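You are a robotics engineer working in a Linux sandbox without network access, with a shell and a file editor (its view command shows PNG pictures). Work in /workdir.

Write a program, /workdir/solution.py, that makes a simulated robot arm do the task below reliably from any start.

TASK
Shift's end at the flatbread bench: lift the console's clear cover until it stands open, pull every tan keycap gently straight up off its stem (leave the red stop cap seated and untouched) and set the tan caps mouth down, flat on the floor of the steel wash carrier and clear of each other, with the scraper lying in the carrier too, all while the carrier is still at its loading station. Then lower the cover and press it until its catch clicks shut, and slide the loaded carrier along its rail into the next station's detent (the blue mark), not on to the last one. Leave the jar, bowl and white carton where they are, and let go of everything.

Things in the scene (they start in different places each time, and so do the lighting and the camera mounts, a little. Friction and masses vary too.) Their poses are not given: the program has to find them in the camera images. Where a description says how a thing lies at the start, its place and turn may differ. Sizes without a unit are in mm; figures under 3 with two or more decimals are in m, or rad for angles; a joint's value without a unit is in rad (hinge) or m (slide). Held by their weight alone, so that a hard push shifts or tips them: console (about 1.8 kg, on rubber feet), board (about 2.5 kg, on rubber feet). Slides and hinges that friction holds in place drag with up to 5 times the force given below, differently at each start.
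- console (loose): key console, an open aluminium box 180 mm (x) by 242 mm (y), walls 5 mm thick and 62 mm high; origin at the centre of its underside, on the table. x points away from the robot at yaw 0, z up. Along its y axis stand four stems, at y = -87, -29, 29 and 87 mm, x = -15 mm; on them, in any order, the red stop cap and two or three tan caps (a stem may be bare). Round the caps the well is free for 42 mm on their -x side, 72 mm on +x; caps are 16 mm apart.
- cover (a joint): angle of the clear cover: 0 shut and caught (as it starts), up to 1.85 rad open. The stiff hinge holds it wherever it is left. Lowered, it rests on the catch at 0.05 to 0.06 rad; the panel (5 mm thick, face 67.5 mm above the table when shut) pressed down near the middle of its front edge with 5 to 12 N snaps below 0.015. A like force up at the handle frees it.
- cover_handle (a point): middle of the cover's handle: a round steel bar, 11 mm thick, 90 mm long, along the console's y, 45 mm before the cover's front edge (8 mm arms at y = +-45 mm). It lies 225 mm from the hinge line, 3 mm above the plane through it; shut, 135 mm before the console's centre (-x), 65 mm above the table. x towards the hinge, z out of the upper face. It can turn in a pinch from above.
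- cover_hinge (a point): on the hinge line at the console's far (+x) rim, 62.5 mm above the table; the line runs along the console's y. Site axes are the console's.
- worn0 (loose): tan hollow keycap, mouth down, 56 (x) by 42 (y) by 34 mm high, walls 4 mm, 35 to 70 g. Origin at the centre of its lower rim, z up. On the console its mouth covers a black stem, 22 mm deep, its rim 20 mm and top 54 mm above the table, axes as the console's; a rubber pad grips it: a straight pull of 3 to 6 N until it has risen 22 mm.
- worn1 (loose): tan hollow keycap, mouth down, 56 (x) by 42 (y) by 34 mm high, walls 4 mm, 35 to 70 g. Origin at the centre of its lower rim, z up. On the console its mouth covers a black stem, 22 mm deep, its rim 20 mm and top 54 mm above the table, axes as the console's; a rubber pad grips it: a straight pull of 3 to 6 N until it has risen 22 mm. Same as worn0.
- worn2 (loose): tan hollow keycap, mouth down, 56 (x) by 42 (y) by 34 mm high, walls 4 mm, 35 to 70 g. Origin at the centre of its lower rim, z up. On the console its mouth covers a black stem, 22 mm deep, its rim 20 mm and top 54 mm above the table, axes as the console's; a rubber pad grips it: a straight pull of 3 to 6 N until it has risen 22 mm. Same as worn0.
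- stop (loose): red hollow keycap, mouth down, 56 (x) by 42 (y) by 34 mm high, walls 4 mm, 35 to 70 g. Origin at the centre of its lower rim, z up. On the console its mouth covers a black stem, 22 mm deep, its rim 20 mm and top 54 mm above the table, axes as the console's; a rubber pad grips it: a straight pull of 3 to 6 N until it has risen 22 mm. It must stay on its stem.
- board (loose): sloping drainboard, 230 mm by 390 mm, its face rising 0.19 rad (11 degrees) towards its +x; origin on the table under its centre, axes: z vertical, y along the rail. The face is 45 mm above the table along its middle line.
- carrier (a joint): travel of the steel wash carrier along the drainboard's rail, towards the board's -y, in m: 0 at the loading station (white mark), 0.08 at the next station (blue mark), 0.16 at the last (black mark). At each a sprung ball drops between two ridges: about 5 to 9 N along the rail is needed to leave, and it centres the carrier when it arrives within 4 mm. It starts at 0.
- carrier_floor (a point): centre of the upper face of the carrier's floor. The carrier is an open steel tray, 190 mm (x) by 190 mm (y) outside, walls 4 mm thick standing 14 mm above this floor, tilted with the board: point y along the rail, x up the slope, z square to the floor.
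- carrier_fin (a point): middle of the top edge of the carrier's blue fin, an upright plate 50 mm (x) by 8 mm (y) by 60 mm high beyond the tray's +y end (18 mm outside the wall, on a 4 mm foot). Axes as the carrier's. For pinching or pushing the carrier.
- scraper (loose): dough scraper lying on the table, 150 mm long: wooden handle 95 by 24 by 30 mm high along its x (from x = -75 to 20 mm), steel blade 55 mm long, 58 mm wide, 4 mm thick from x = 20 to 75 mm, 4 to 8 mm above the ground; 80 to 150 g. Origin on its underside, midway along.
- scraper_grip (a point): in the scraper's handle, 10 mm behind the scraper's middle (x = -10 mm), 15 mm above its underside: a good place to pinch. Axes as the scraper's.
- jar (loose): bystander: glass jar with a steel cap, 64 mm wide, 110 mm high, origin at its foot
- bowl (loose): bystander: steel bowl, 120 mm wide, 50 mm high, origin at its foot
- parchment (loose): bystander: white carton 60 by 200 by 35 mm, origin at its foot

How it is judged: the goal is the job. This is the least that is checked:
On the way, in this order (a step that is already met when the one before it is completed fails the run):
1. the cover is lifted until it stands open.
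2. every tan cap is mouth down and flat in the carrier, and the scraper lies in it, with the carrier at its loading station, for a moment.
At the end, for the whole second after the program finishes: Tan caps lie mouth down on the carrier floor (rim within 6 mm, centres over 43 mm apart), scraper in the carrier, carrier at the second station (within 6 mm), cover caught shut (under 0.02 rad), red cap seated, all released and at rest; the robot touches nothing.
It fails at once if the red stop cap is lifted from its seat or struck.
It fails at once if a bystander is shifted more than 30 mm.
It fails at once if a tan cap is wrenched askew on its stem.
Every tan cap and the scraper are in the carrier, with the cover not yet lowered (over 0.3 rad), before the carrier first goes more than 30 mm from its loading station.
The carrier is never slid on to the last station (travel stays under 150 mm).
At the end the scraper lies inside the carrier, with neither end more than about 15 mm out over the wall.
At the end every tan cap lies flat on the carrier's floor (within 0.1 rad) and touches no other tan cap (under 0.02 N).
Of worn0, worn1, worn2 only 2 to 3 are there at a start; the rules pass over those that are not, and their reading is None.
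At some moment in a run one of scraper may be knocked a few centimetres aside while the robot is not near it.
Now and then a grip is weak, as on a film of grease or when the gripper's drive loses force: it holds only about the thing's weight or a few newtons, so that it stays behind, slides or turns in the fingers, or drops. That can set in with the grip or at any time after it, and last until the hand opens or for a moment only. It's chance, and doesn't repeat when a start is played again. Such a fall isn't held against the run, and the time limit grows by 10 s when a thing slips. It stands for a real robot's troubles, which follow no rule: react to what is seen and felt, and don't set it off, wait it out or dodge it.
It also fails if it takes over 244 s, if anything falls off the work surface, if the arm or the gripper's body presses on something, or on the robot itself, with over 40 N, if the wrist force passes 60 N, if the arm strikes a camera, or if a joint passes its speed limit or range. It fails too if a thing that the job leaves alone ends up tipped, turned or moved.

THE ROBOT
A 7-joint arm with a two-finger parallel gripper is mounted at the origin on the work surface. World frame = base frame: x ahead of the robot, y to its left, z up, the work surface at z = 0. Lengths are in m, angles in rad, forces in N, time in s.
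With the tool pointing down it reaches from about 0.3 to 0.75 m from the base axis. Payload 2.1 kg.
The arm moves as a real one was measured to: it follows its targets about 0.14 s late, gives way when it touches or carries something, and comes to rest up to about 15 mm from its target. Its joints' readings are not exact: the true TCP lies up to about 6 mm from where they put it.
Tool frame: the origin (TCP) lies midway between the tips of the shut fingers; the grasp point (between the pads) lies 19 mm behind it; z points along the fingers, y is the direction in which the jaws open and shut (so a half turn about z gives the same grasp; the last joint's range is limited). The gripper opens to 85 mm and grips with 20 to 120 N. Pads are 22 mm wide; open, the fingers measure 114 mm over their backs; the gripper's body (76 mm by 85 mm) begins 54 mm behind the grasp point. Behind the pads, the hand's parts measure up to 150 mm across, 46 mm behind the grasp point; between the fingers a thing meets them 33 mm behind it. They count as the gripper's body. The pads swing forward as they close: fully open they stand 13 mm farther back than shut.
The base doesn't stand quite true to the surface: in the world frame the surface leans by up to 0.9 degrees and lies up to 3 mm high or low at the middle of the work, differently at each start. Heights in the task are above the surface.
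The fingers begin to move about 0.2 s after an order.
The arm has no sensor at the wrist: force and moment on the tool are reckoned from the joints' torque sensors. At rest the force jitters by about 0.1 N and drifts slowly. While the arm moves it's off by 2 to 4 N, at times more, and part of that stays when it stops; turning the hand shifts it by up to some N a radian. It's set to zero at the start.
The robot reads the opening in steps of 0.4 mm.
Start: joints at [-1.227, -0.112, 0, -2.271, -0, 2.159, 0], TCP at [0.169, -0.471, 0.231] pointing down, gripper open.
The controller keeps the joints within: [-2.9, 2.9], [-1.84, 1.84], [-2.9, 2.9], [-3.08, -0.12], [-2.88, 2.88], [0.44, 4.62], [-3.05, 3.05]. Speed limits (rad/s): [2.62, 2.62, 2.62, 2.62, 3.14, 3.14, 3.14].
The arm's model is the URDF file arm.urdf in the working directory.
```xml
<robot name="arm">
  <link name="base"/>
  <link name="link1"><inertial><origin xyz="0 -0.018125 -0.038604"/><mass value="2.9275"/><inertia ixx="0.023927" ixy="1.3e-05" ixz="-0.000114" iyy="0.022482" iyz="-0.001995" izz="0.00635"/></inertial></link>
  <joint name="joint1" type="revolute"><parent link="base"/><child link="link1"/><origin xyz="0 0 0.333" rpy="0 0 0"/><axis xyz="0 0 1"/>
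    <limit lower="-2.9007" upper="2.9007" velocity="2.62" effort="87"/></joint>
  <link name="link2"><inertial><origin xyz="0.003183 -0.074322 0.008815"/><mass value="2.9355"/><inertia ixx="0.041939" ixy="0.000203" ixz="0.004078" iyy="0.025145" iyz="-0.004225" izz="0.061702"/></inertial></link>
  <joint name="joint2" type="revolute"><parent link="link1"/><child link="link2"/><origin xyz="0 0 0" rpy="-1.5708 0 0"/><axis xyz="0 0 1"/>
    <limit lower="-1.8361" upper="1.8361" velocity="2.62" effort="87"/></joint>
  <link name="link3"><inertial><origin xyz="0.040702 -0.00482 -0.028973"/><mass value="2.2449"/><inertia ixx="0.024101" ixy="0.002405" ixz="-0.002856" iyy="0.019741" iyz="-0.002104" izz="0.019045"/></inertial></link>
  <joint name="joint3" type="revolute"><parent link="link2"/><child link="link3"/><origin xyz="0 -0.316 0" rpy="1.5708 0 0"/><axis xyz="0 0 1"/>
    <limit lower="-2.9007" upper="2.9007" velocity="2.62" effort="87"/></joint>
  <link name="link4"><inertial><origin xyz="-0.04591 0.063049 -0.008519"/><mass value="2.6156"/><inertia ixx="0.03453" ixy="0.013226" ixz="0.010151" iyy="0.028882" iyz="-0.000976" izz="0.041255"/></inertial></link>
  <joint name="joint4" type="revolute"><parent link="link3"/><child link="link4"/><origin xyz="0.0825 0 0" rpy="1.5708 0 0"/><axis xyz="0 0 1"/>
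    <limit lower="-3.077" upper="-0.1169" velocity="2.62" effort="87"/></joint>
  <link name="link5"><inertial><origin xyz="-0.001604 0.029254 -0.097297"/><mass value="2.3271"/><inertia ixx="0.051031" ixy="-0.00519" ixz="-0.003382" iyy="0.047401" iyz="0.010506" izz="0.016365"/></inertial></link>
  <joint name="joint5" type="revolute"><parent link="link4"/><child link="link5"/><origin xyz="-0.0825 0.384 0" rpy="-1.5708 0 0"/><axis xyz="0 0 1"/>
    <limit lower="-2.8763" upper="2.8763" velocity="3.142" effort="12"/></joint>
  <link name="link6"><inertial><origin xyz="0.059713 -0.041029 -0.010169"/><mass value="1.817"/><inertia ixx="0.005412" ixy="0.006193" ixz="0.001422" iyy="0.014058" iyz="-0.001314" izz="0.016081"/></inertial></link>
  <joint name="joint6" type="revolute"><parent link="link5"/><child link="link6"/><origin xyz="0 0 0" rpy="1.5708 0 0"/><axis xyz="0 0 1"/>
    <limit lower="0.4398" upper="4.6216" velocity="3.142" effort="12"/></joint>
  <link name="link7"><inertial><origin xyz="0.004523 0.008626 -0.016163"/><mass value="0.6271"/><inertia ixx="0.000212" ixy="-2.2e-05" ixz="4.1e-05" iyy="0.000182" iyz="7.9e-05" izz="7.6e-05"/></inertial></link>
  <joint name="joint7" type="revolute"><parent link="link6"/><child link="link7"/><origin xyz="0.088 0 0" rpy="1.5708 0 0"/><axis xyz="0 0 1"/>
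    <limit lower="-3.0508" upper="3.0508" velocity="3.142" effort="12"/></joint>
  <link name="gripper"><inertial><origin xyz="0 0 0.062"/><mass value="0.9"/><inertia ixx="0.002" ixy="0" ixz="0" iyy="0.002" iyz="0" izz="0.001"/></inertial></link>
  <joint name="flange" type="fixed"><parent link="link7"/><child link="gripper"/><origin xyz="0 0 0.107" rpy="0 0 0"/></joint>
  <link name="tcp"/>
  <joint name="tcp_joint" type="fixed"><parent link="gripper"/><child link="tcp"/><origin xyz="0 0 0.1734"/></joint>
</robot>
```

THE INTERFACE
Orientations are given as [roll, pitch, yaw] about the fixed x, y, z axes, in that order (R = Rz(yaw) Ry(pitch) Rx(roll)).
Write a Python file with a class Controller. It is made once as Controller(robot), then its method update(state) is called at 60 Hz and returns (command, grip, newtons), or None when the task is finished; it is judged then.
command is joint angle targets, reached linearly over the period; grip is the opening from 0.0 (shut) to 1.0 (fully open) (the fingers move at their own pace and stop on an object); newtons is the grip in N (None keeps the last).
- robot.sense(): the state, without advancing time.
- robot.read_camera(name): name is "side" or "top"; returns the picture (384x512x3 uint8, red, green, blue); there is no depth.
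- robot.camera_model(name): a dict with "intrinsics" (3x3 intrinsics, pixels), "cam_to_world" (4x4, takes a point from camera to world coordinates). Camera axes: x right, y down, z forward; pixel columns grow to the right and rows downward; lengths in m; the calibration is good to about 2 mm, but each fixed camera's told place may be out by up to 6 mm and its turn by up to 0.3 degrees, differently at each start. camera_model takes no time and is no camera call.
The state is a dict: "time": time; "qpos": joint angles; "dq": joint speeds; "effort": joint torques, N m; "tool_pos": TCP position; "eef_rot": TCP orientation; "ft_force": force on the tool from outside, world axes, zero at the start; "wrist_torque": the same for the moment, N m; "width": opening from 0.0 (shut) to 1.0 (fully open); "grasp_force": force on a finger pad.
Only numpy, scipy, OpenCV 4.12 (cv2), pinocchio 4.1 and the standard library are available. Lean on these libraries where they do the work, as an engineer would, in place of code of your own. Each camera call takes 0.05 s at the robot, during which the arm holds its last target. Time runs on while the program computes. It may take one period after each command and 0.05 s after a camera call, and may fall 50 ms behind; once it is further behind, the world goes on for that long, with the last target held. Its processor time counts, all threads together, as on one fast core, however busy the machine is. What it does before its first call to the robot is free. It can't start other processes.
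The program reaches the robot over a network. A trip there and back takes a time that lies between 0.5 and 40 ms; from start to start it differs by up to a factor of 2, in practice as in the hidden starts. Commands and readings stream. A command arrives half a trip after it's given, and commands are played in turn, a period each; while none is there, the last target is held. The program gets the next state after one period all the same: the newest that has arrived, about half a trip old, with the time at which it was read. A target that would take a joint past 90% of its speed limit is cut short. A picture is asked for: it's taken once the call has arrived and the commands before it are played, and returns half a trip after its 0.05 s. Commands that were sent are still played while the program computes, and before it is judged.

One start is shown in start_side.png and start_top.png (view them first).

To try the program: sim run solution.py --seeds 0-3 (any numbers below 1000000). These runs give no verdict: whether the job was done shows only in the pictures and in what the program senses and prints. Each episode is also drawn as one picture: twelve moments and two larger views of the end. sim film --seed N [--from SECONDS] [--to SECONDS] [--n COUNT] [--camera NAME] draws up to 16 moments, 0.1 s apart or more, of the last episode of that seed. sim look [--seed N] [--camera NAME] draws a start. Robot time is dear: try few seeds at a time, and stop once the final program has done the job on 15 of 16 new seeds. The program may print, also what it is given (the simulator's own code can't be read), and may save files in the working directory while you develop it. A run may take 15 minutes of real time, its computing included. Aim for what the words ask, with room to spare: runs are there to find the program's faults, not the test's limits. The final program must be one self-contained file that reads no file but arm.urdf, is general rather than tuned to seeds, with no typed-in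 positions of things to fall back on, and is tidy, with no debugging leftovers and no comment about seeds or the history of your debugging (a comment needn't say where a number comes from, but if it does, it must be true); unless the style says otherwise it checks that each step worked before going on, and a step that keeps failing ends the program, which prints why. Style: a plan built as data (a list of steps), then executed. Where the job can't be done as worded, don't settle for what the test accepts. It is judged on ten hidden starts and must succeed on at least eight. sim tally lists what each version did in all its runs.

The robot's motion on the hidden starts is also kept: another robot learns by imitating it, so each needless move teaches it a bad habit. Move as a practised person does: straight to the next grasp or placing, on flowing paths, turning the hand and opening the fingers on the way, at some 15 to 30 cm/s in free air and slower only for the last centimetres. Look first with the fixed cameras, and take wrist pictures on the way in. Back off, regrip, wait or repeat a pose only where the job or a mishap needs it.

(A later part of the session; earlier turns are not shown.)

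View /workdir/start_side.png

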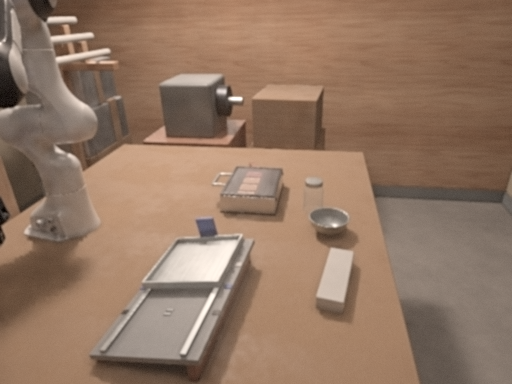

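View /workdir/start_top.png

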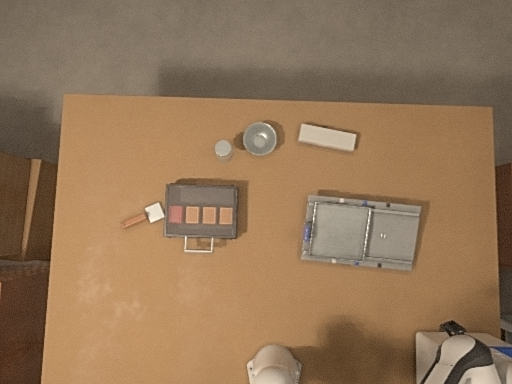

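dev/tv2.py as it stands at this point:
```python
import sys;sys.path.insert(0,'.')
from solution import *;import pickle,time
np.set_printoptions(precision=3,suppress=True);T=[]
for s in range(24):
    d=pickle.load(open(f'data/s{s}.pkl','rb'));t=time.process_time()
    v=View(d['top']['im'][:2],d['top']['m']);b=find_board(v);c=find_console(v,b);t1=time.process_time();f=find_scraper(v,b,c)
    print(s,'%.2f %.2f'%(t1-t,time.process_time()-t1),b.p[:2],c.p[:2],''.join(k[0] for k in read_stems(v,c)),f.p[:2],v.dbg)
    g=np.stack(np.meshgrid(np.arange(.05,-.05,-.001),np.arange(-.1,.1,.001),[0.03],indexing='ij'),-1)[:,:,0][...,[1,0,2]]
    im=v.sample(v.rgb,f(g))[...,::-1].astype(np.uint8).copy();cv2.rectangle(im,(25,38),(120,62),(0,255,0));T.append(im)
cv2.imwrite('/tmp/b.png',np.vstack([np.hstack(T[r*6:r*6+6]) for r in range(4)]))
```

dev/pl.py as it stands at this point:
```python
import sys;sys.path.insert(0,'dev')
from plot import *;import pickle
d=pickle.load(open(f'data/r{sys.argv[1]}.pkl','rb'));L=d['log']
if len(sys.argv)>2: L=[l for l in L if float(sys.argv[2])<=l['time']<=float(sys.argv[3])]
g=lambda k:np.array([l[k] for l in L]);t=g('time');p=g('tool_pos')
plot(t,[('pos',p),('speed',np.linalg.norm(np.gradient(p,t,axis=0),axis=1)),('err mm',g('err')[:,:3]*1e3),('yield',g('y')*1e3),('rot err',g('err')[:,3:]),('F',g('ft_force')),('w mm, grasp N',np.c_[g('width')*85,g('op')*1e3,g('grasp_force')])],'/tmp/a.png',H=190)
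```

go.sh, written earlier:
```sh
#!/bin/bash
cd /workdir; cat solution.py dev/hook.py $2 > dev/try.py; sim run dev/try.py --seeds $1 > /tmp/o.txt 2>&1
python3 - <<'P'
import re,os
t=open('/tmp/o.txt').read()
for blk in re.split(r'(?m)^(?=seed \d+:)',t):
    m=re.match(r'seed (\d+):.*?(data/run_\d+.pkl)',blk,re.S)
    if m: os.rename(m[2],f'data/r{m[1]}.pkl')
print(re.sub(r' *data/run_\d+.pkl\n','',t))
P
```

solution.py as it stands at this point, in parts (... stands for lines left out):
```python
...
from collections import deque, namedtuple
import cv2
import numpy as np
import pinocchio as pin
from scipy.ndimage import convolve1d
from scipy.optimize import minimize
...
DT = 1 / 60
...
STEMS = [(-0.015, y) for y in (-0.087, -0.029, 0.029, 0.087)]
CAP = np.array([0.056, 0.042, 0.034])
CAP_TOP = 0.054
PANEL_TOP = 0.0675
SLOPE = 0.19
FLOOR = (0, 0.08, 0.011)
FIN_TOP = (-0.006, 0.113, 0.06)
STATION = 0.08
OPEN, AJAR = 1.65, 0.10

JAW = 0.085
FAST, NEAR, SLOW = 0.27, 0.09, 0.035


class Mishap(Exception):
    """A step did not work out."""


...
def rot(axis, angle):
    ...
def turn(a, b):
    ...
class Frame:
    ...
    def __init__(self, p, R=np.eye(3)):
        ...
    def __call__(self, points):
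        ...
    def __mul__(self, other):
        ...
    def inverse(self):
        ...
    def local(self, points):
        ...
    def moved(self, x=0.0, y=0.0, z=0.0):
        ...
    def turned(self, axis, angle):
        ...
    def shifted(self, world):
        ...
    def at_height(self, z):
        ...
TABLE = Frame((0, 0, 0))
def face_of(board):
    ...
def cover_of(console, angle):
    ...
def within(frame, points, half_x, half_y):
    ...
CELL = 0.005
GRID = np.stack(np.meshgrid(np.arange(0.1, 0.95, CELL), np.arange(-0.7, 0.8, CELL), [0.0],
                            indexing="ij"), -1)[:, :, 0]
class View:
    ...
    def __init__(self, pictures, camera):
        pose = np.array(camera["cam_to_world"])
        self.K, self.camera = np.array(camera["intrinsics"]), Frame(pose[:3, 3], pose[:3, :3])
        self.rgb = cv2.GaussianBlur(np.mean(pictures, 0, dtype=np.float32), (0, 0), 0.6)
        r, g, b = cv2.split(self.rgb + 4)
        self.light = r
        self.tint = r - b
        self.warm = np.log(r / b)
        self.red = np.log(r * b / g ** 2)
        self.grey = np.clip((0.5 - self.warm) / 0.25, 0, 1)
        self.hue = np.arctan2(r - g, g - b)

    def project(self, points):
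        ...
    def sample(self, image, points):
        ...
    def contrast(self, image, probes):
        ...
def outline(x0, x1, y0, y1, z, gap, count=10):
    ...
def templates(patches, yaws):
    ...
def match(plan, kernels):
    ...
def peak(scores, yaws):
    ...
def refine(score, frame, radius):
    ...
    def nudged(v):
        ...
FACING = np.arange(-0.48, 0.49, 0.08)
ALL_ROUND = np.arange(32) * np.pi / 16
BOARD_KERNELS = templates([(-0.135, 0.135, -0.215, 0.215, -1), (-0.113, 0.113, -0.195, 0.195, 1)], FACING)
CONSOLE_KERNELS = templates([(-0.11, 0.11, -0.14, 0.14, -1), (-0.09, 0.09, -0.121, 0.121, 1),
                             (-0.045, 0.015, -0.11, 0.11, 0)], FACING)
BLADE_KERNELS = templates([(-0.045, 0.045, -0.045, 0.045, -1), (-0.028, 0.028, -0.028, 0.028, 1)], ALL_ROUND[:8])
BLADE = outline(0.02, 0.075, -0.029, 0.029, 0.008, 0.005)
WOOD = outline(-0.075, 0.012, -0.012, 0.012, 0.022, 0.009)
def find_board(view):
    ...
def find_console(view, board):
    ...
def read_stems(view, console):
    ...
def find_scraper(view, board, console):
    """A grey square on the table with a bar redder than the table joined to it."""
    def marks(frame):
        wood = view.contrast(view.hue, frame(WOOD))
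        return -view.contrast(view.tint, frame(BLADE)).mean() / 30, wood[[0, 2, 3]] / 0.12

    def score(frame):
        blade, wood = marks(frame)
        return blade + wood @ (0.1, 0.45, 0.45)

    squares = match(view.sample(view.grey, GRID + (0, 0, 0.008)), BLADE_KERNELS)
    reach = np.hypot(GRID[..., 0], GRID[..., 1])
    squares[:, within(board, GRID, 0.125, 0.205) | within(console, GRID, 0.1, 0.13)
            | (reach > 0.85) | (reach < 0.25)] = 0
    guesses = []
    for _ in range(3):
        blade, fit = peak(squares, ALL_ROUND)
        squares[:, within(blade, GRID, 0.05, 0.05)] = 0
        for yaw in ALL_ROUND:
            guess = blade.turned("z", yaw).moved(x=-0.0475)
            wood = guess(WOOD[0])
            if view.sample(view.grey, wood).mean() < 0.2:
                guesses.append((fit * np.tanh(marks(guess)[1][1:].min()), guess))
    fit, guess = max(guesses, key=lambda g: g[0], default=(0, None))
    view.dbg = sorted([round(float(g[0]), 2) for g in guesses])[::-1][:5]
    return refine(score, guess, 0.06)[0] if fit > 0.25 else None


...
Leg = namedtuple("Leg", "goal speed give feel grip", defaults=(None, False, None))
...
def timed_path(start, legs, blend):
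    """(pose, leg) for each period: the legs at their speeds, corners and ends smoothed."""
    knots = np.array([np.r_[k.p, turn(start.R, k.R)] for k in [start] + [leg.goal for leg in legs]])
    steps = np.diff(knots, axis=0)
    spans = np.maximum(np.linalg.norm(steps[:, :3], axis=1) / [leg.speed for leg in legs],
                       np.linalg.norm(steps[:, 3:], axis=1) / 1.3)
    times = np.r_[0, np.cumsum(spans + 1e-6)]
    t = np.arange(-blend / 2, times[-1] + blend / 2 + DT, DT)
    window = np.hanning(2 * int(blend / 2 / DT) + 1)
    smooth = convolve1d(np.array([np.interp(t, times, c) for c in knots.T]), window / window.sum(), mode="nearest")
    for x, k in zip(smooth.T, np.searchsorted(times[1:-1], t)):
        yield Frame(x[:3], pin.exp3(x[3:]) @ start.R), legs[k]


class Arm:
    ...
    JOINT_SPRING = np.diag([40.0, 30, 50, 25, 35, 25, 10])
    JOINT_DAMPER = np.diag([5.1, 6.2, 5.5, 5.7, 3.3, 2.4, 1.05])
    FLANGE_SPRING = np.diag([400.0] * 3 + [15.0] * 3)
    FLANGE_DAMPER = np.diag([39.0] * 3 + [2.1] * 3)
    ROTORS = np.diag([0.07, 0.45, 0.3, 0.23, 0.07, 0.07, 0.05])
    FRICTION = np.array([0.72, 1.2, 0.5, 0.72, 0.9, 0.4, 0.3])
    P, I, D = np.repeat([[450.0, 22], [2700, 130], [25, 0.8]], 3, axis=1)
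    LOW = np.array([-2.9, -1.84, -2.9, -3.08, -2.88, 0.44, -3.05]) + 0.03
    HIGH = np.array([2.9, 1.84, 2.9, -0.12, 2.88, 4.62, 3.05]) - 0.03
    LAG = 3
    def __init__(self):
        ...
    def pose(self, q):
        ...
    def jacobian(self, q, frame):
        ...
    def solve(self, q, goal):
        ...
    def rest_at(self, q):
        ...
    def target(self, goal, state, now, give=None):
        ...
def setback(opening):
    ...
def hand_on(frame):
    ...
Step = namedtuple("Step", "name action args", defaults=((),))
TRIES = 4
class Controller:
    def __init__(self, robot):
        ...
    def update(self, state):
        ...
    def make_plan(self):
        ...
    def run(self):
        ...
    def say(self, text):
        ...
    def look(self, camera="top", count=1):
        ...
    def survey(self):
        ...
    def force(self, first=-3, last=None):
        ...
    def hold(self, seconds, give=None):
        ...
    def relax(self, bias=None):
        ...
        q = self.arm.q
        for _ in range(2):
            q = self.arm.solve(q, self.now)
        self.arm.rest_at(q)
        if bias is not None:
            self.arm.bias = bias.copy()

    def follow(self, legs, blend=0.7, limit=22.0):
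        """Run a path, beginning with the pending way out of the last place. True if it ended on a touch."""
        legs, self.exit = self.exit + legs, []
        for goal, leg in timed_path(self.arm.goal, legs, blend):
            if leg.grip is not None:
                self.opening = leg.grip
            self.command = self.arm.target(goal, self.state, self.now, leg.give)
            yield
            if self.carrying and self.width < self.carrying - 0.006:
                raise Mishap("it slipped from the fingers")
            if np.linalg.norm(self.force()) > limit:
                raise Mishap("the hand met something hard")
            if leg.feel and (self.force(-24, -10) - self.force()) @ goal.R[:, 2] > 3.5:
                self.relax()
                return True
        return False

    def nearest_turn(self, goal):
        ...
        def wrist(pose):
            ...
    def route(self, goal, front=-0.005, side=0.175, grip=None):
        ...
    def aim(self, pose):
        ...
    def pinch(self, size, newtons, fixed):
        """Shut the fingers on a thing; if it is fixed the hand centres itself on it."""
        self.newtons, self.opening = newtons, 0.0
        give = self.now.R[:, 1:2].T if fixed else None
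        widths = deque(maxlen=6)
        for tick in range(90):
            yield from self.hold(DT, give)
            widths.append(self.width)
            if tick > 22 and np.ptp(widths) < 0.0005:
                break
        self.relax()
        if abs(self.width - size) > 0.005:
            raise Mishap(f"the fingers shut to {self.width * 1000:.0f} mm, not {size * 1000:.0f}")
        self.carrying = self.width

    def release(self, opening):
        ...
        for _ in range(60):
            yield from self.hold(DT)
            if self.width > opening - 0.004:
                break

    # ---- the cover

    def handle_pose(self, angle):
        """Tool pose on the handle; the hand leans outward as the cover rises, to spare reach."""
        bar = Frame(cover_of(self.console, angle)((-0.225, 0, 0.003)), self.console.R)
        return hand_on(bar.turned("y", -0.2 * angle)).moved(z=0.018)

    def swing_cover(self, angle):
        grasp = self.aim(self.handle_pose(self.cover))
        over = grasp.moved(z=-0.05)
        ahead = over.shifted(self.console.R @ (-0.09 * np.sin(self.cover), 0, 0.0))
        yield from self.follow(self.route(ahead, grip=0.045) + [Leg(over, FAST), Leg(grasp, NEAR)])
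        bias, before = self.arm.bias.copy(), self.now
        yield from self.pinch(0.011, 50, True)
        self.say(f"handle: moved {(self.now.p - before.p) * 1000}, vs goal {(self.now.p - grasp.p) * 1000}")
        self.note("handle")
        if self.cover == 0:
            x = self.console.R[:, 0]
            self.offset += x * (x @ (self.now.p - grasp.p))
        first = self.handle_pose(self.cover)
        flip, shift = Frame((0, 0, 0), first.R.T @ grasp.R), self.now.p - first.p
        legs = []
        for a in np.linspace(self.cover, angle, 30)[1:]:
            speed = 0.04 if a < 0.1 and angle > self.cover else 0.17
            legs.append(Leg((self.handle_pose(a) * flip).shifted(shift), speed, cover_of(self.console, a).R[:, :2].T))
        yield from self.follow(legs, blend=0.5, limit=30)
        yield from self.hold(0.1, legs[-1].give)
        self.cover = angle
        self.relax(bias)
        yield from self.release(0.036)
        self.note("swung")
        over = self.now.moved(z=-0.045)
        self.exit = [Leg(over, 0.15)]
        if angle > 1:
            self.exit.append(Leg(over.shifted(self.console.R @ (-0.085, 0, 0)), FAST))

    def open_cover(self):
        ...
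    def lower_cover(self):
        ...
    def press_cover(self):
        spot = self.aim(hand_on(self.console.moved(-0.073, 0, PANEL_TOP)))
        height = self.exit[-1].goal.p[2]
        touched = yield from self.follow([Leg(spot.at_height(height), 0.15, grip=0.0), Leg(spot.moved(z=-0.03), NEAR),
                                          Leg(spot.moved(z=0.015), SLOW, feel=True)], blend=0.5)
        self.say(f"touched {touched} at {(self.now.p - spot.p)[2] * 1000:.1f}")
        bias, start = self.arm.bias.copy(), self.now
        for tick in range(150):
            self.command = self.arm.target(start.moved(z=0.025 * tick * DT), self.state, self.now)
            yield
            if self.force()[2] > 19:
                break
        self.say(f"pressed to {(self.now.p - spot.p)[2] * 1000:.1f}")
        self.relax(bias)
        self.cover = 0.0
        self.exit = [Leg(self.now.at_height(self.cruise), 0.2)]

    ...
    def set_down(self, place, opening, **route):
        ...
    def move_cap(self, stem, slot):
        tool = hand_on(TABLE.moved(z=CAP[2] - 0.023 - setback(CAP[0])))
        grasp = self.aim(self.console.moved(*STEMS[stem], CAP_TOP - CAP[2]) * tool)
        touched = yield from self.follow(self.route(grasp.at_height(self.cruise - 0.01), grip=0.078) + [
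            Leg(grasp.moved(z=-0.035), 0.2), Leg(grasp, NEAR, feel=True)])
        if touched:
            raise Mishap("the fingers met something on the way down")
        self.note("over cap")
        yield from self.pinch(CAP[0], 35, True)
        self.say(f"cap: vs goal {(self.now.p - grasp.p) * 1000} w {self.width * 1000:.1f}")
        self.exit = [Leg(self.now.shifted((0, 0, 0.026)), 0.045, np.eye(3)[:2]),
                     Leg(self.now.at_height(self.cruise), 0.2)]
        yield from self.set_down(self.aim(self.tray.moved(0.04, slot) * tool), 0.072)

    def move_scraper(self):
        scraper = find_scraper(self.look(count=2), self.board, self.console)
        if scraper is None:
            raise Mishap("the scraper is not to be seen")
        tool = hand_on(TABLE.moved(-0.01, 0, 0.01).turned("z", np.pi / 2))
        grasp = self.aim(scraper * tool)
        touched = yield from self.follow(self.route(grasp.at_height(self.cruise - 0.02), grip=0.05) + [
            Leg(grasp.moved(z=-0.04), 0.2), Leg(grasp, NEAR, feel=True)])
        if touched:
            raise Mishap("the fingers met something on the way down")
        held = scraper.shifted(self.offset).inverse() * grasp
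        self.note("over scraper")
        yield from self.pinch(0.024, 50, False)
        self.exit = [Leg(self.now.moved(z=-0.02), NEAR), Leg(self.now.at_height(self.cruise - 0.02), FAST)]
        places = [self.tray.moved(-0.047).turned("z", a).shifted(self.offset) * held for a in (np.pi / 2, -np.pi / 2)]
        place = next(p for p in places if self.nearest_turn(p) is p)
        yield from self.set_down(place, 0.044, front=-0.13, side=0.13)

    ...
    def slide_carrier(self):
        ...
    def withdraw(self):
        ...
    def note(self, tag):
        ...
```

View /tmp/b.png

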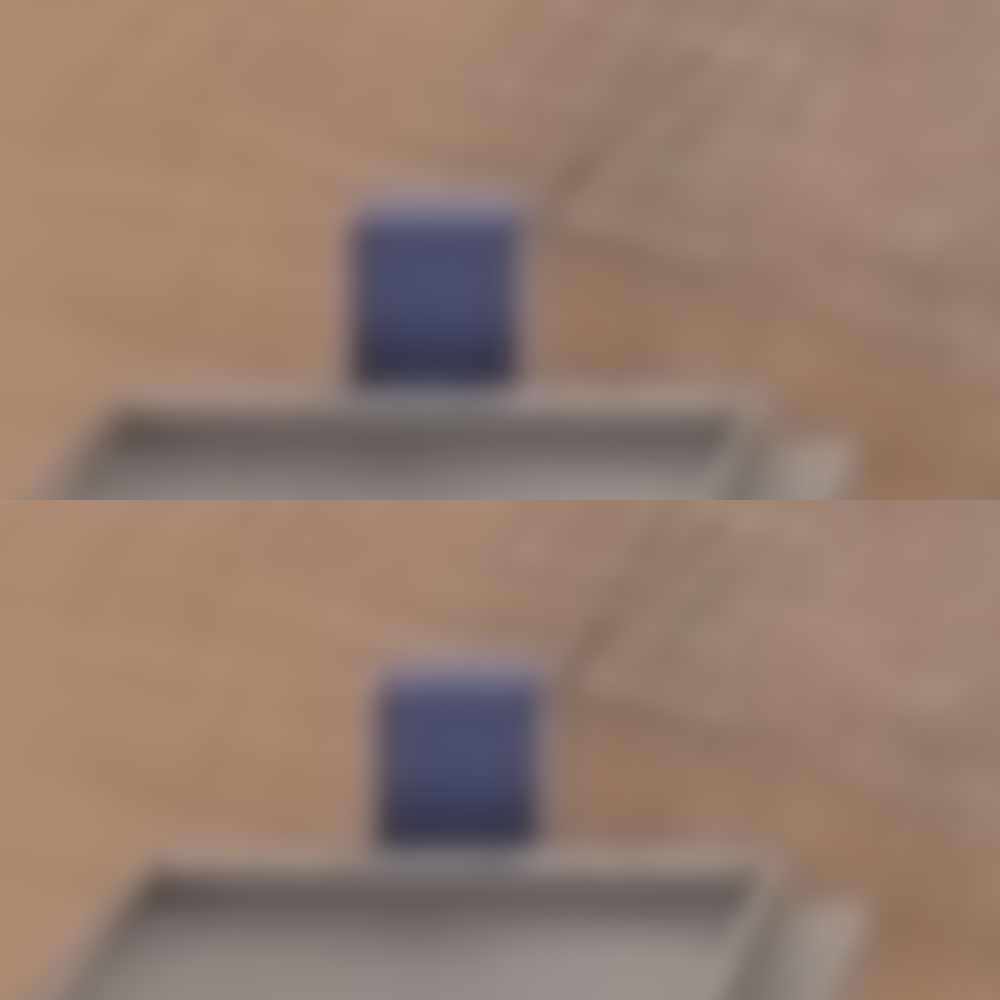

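```bash
cd /workdir; sed -i 's/wood).mean() < 0.2:/wood).mean() < 0.5:/; s/if fit > 0.25 else None/if fit > 0.1 else None/' solution.py; python3 dev/tv2.py | tail -14; dev/go.sh 3
```

View /tmp/b.png

```text
10 0.41 0.15 [ 0.617 -0.344] [0.581 0.201] bttr [ 0.771 -0.309] [0.56, 0.24, 0.19, 0.04, 0.04]
11 0.51 0.22 [ 0.479 -0.263] [0.563 0.106] tttr [0.397 0.435] [0.41, 0.07, 0.05, 0.03, 0.02]
12 0.51 0.21 [ 0.608 -0.202] [0.575 0.213] trbt [0.541 0.454] [0.5, 0.11, 0.02, 0.02, 0.02]
13 0.52 0.21 [ 0.543 -0.231] [0.578 0.188] tttr [0.447 0.422] [0.56, 0.07, 0.02, 0.02, 0.02]
14 0.50 0.23 [ 0.485 -0.162] [0.536 0.231] tttr [0.494 0.458] [0.54, 0.04, 0.03, 0.03, 0.02]
15 0.53 0.21 [ 0.487 -0.272] [0.55  0.096] tttr [0.418 0.506] [0.59, 0.03, 0.02, 0.02, 0.02]
16 0.52 0.21 [ 0.499 -0.329] [0.545 0.144] trtt [0.476 0.462] [0.71, 0.03, 0.03, 0.03, 0.02]
17 0.56 0.22 [ 0.469 -0.286] [0.586 0.073] trtb [0.399 0.4  ] [0.55, 0.06, 0.03, 0.02, 0.02]
18 0.53 0.22 [ 0.621 -0.245] [0.542 0.144] trtt [0.52  0.477] [0.49, 0.35, 0.04, 0.02, 0.02]
19 0.54 0.21 [ 0.602 -0.37 ] [0.478 0.295] trtt [0.398 0.48 ] [0.62, 0.04, 0.02, 0.02, 0.02]
20 0.54 0.22 [ 0.506 -0.229] [0.581 0.163] rttb [0.44  0.335] [0.57, 0.46, 0.15, 0.09, 0.04]
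21 0.53 0.22 [ 0.453 -0.325] [0.552 0.308] rtbt [0.442 0.518] [0.33, 0.23, 0.02, 0.02, 0.02]
22 0.55 0.22 [ 0.692 -0.141] [0.511 0.226] tbtr [0.534 0.469] [0.64, 0.15, 0.04, 0.03, 0.02]
23 0.53 0.22 [ 0.482 -0.261] [0.577 0.157] trtb [0.457 0.448] [0.51, 0.05, 0.04, 0.03, 0.03]
seed 3: ran (58.05 s, 0.69 s of it while the program computed)
  peaks (forces smoothed over 0.04 s; joint_speed as a share of its limit): {'wrist_N': 19.81, 'joint_speed': 0.43}
  printed:
       0.0 s  open the cover
       5.0 s  handle: moved [-4.1  0.  -0.3], vs goal [-3.8 -0.2 -0.1]
       8.6 s  move the cap of stem 3
      12.2 s  cap: vs goal [2.7 0.  2.1] w 54.7
      16.8 s  touched True at [ 0.5 -0.2 -4.2] w 54.7
      17.1 s  move the cap of stem 2
      21.9 s  cap: vs goal [1.9 0.  2.4] w 54.7
      26.1 s  touched True at [ 0.5 -0.1 -4.4] w 54.7
      26.4 s  move the cap of stem 1
      30.7 s  cap: vs goal [ 1.3 -0.2  2. ] w 54.7
      34.5 s  touched True at [ 0.5 -0.2 -4.7] w 54.7
      34.8 s  move the scraper
      45.3 s  touched True at [-0.5 -0.2 -3.3] w 22.5
      45.6 s  lower the cover
      50.3 s  handle: moved [-1.1  0.1 -1.3], vs goal [-1.6 -0.2 -1. ]
      53.5 s  press the cover shut
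      55.7 s  touched True at 4.9
      56.4 s  pressed to -8.0
      56.4 s  slide the carrier
      56.4 s  failed: the hand met something hard
seed 3 drawn, picture: /workdir/pics/film_28_3.png
1 run
```

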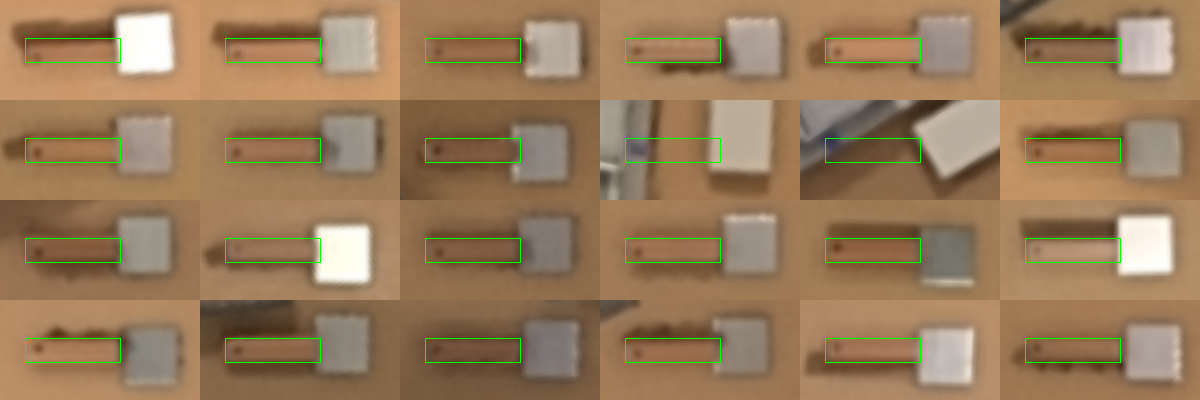

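```bash
cd /workdir; python3 dev/pl.py 3
```

View /tmp/a.png

View /workdir/pics/film_28_3.png

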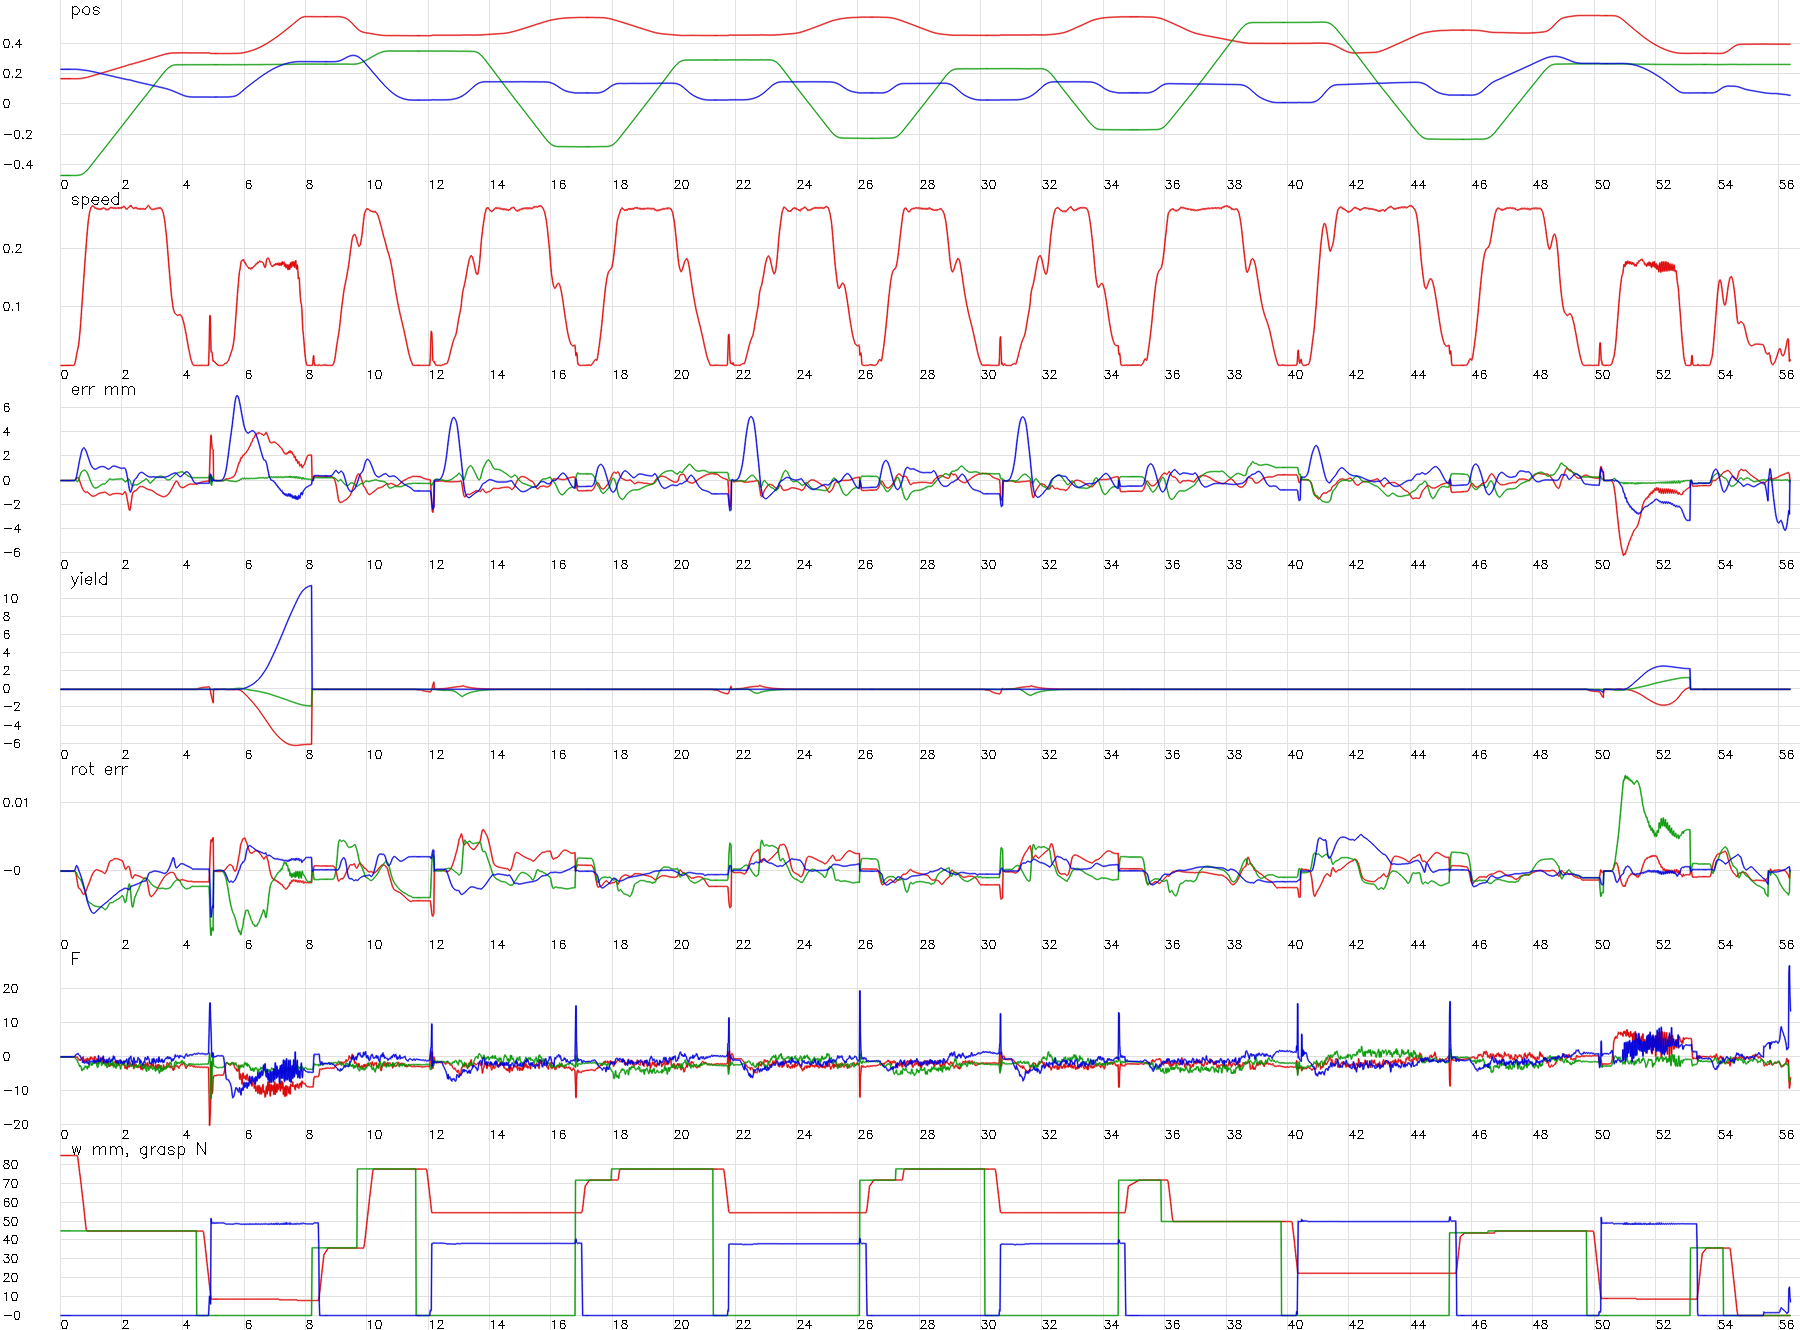

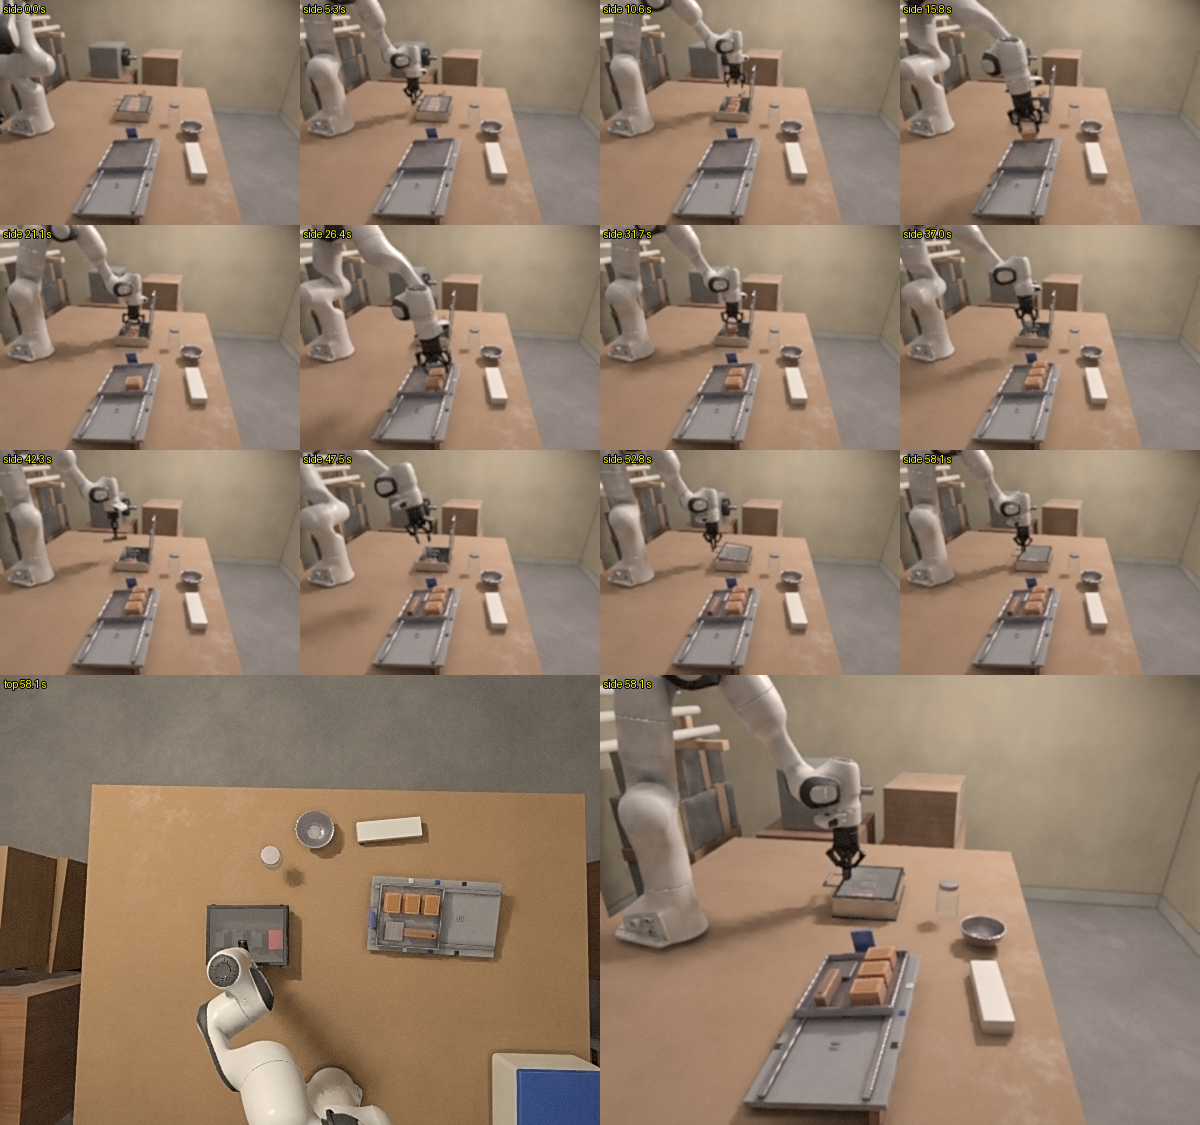

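```bash
cd /workdir; python3 - <<'E'
s=open('solution.py').read()
def R(a,b):
    global s
    assert a in s,a
    s=s.replace(a,b)
R("        self.hue = np.arctan2(r - g, g - b)\n","""        table = TABLE(GRID[30:130:5, 30:270:5])
        ratio = np.median(self.sample(r - g, table) / np.maximum(self.sample(g - b, table), 1))
        self.ruddy = (r - g) - ratio * (g - b)
""")
R("view.contrast(view.hue, frame(WOOD))","view.contrast(view.ruddy, frame(WOOD))")
R("wood[[0, 2, 3]] / 0.12","wood[[0, 2, 3]] / 8")
R("wood).mean() < 0.5:","wood).mean(1).max() < 0.5:")
R("0.27, 0.09, 0.035","0.27, 0.07, 0.025")
R("""        self.newtons, self.opening = newtons, 0.0
""","""        self.newtons = newtons
""")
R("""        for tick in range(90):
            yield from self.hold(DT, give)
            widths.append(self.width)
            if tick > 22 and np.ptp(widths) < 0.0005:
""","""        for tick in range(120):
            self.opening = max(self.opening - 0.07 * DT, 0) if self.opening > size - 0.008 else 0.0
            yield from self.hold(DT, give)
            widths.append(self.width)
            if self.opening == 0 and np.ptp(widths) < 0.0005 and (
                    self.state["grasp_force"] > 0.7 * newtons or tick > 70):
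""")
R("""    def handle_pose(self, angle):""","""    def handle_pose(self, angle, depth):""")
R("""-0.2 * angle)).moved(z=0.018)""","""-0.2 * angle)).moved(z=depth)""")
R("""        grasp = self.aim(self.handle_pose(self.cover))
        over = grasp.moved(z=-0.05)""","""        depth = 0.026 if angle > self.cover else 0.021
        grasp = self.aim(self.handle_pose(self.cover, depth))
        over = grasp.moved(z=-0.055)""")
R("first = self.handle_pose(self.cover)","first = self.handle_pose(self.cover, depth)")
R("Leg((self.handle_pose(a) * flip)","Leg((self.handle_pose(a, depth - 0.0055 * max(a - self.cover, 0)) * flip)")
R("[Leg(over, FAST), Leg(grasp, NEAR)]","[Leg(over, FAST), Leg(grasp.moved(z=-0.03), 0.15), Leg(grasp, NEAR)]")
R("grip=0.045","grip=0.04")
R("0.023 - setback","0.027 - setback")
R("grip=0.078","grip=0.076")
R("slot) * tool), 0.072)","slot) * tool), 0.076)")
R("TABLE.moved(-0.01, 0, 0.01)","TABLE.moved(-0.01, 0, 0.008)")
R("""Leg(grasp.moved(z=-0.04), 0.2), Leg(grasp, NEAR, feel=True)])
        if touched:
            raise Mishap("the fingers met something on the way down")""","""Leg(grasp.moved(z=-0.04), 0.2), Leg(grasp.moved(z=-0.006), NEAR, feel=True), Leg(grasp, SLOW, feel=True)])
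        if touched:
            self.say(f"touch at scraper {grasp.local(self.now.p) * 1000}")
            yield from self.follow([Leg(self.now.moved(z=-0.003), SLOW)], blend=0.2)""")
a=s.index("        spot = self.aim(hand_on(self.console.moved(-0.073"); b=s.index("        self.say(f\"pressed to")
s=s[:a]+'''        spot = self.aim(hand_on(self.console.moved(-0.076, 0, PANEL_TOP)))
        bias = self.arm.bias.copy()
        legs = [Leg(spot.at_height(self.exit[-1].goal.p[2]), 0.15, grip=0.0), Leg(spot.moved(z=-0.022), 0.1),
                Leg(spot.moved(z=0.04), SLOW)]
        yield from self.follow(legs, blend=0.5, limit=40, until=lambda: min(f[2] for f in list(self.forces)[-5:]) > 18)
'''+s[b:]
R("blend=0.7, limit=22.0)","blend=0.7, limit=22.0, until=None)")
R("""        for goal, leg in timed_path(self.arm.goal, legs, blend):""","""        limit += np.linalg.norm(self.force())
        for goal, leg in timed_path(self.arm.goal, legs, blend):""")
R("""            if leg.feel and""","""            if until and until():
                return True
            if leg.feel and""")
R("np.arange(-blend / 2, times[-1] + blend / 2 + DT, DT)","np.arange(-blend / 2, times[-1] + blend / 2 + DT, DT)")
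R("""    for x, k in zip(smooth.T, np.searchsorted(times[1:-1], t)):""","""    dead = int(0.13 * blend / DT)
    for x, k in list(zip(smooth.T, np.searchsorted(times[1:-1], t)))[dead:-dead]:""")
open('solution.py','w').write(s)
E
python3 dev/tv2.py | awk '{print $1,$(NF-4),$(NF-3),$(NF-2)}' | tr '\n' ';'; dev/go.sh 4-7
```

View /tmp/b.png

```text
0 [0.56, 0.04, 0.03,;1 [0.72, 0.05, 0.04,;2 [0.75, 0.03, 0.02,;3 [0.61, 0.02, 0.02,;4 [0.67, 0.04, 0.02,;5 [0.72, 0.03, 0.03,;6 [0.75, 0.03, 0.02,;7 [0.74, 0.05, 0.03,;8 [0.57, 0.02, 0.01,;9 [0.67, 0.04, 0.04,;10 [0.44, 0.24, 0.04,;11 [0.57, 0.04, 0.03,;12 [0.6, 0.03, 0.02,;13 [0.56, 0.02, 0.02,;14 [0.54, 0.07, 0.03,;15 [0.67, 0.03, 0.02,;16 [0.78, 0.03, 0.03,;17 [0.54, 0.02, 0.02,;18 [0.59, 0.04, 0.02,;19 [0.69, 0.04, 0.02,;20 [0.54, 0.43, 0.07,;21 [0.42, 0.33, 0.02,;22 [0.72, 0.05, 0.03,;23 [0.55, 0.03, 0.03,;seed 4: ran (55.87 s, 0.46 s of it while the program computed)
  peaks (forces smoothed over 0.04 s; joint_speed as a share of its limit): {'wrist_N': 20.99, 'joint_speed': 0.35}
  printed:
       0.0 s  open the cover
       4.8 s  handle: moved [ 0.8 -0.   0.2], vs goal [ 0.7 -0.4  0.6]
       8.4 s  move the cap of stem 3
      12.0 s  cap: vs goal [ 1.5 -0.3  1.6] w 55.1
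      16.2 s  touched True at [ 0.3 -0.2 -3.9] w 55.1
      16.6 s  move the cap of stem 2
      21.0 s  cap: vs goal [ 1.4 -0.4  1.9] w 55.1
      24.8 s  touched True at [ 0.3 -0.2 -3.7] w 55.1
      25.1 s  move the scraper
      35.3 s  touched True at [ 0.4  0.1 -4.7] w 22.8
      35.6 s  lower the cover
      39.9 s  handle: moved [-0.1  0.  -0.1], vs goal [-0.7 -0.1  0.2]
      43.0 s  press the cover shut
      45.6 s  pressed to 0.0
      45.6 s  slide the carrier
      49.2 s  fin: vs goal [-0.6 -0.1  0.7] w 6.9
      53.0 s  slid 81.2
      53.3 s  withdraw
seed 5: ran (62.02 s, 0.46 s of it while the program computed)
  peaks (forces smoothed over 0.04 s; joint_speed as a share of its limit): {'wrist_N': 22.61, 'joint_speed': 0.51}
  printed:
       0.0 s  open the cover
       5.0 s  handle: moved [-2.3  0.2 -0.4], vs goal [-2.4  0.  -0.2]
       8.6 s  move the cap of stem 3
      12.2 s  cap: vs goal [ 2.1 -0.4  1.6] w 55.1
      16.4 s  touched True at [ 0.2 -0.   0.4] w 55.1
      16.8 s  move the cap of stem 1
      20.8 s  cap: vs goal [ 1.7 -0.3  1.6] w 55.1
      24.2 s  touched True at [ 0.3 -0.2 -1.8] w 55.1
      24.6 s  move the cap of stem 0
      28.1 s  cap: vs goal [ 1.5 -0.1  1.6] w 55.1
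      31.2 s  touched True at [ 0.3 -0.4 -3.3] w 55.1
      31.5 s  move the scraper
      41.1 s  touched True at [ 0.3 -0.   0.6] w 22.8
      41.5 s  lower the cover
      45.8 s  handle: moved [-0.5  0.1 -0.3], vs goal [-1.2 -0.1 -0.3]
      49.0 s  press the cover shut
      51.7 s  pressed to -3.2
      51.7 s  slide the carrier
      55.4 s  fin: vs goal [-0.8 -1.9  1. ] w 6.5
      59.1 s  slid 81.0
      59.5 s  withdraw
seed 6: ran (23.24 s, 0.28 s of it while the program computed)
  peaks (forces smoothed over 0.04 s; joint_speed as a share of its limit): {'wrist_N': 6.59, 'joint_speed': 0.28}
  printed:
       0.0 s  open the cover
       5.0 s  handle: moved [-0.3  0.1 -0.1], vs goal [-0.4 -0.1  0.1]
       8.5 s  move the cap of stem 3
      12.2 s  cap: vs goal [1.9 0.  1.5] w 55.1
      16.4 s  touched True at [ 0.2 -0.2 -1.7] w 55.1
      16.7 s  move the cap of stem 2
      21.0 s  cap: vs goal [ 1.6 -0.3  1.7] w 55.1
      21.9 s  failed: it slipped from the fingers
seed 7: ran (24.27 s, 0.28 s of it while the program computed)
  peaks (forces smoothed over 0.04 s; joint_speed as a share of its limit): {'wrist_N': 10.7, 'joint_speed': 0.32}
  printed:
       0.0 s  open the cover
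       5.2 s  handle: moved [-1.5  0.2 -0.1], vs goal [-1.6 -0.3  0.2]
       8.7 s  move the cap of stem 2
      12.3 s  cap: vs goal [ 2.2 -0.   1.8] w 55.1
      17.0 s  touched True at [ 0.2 -0.1  0.3] w 55.1
      17.4 s  move the cap of stem 1
      22.1 s  cap: vs goal [ 1.3 -0.5  1.8] w 55.1
      22.9 s  failed: it slipped from the fingers
seed 4 drawn, picture: /workdir/pics/film_32_4.png
seed 5 drawn, picture: /workdir/pics/film_32_5.png
seed 6 drawn, picture: /workdir/pics/film_32_6.png
seed 7 drawn, picture: /workdir/pics/film_32_7.png
4 run
```

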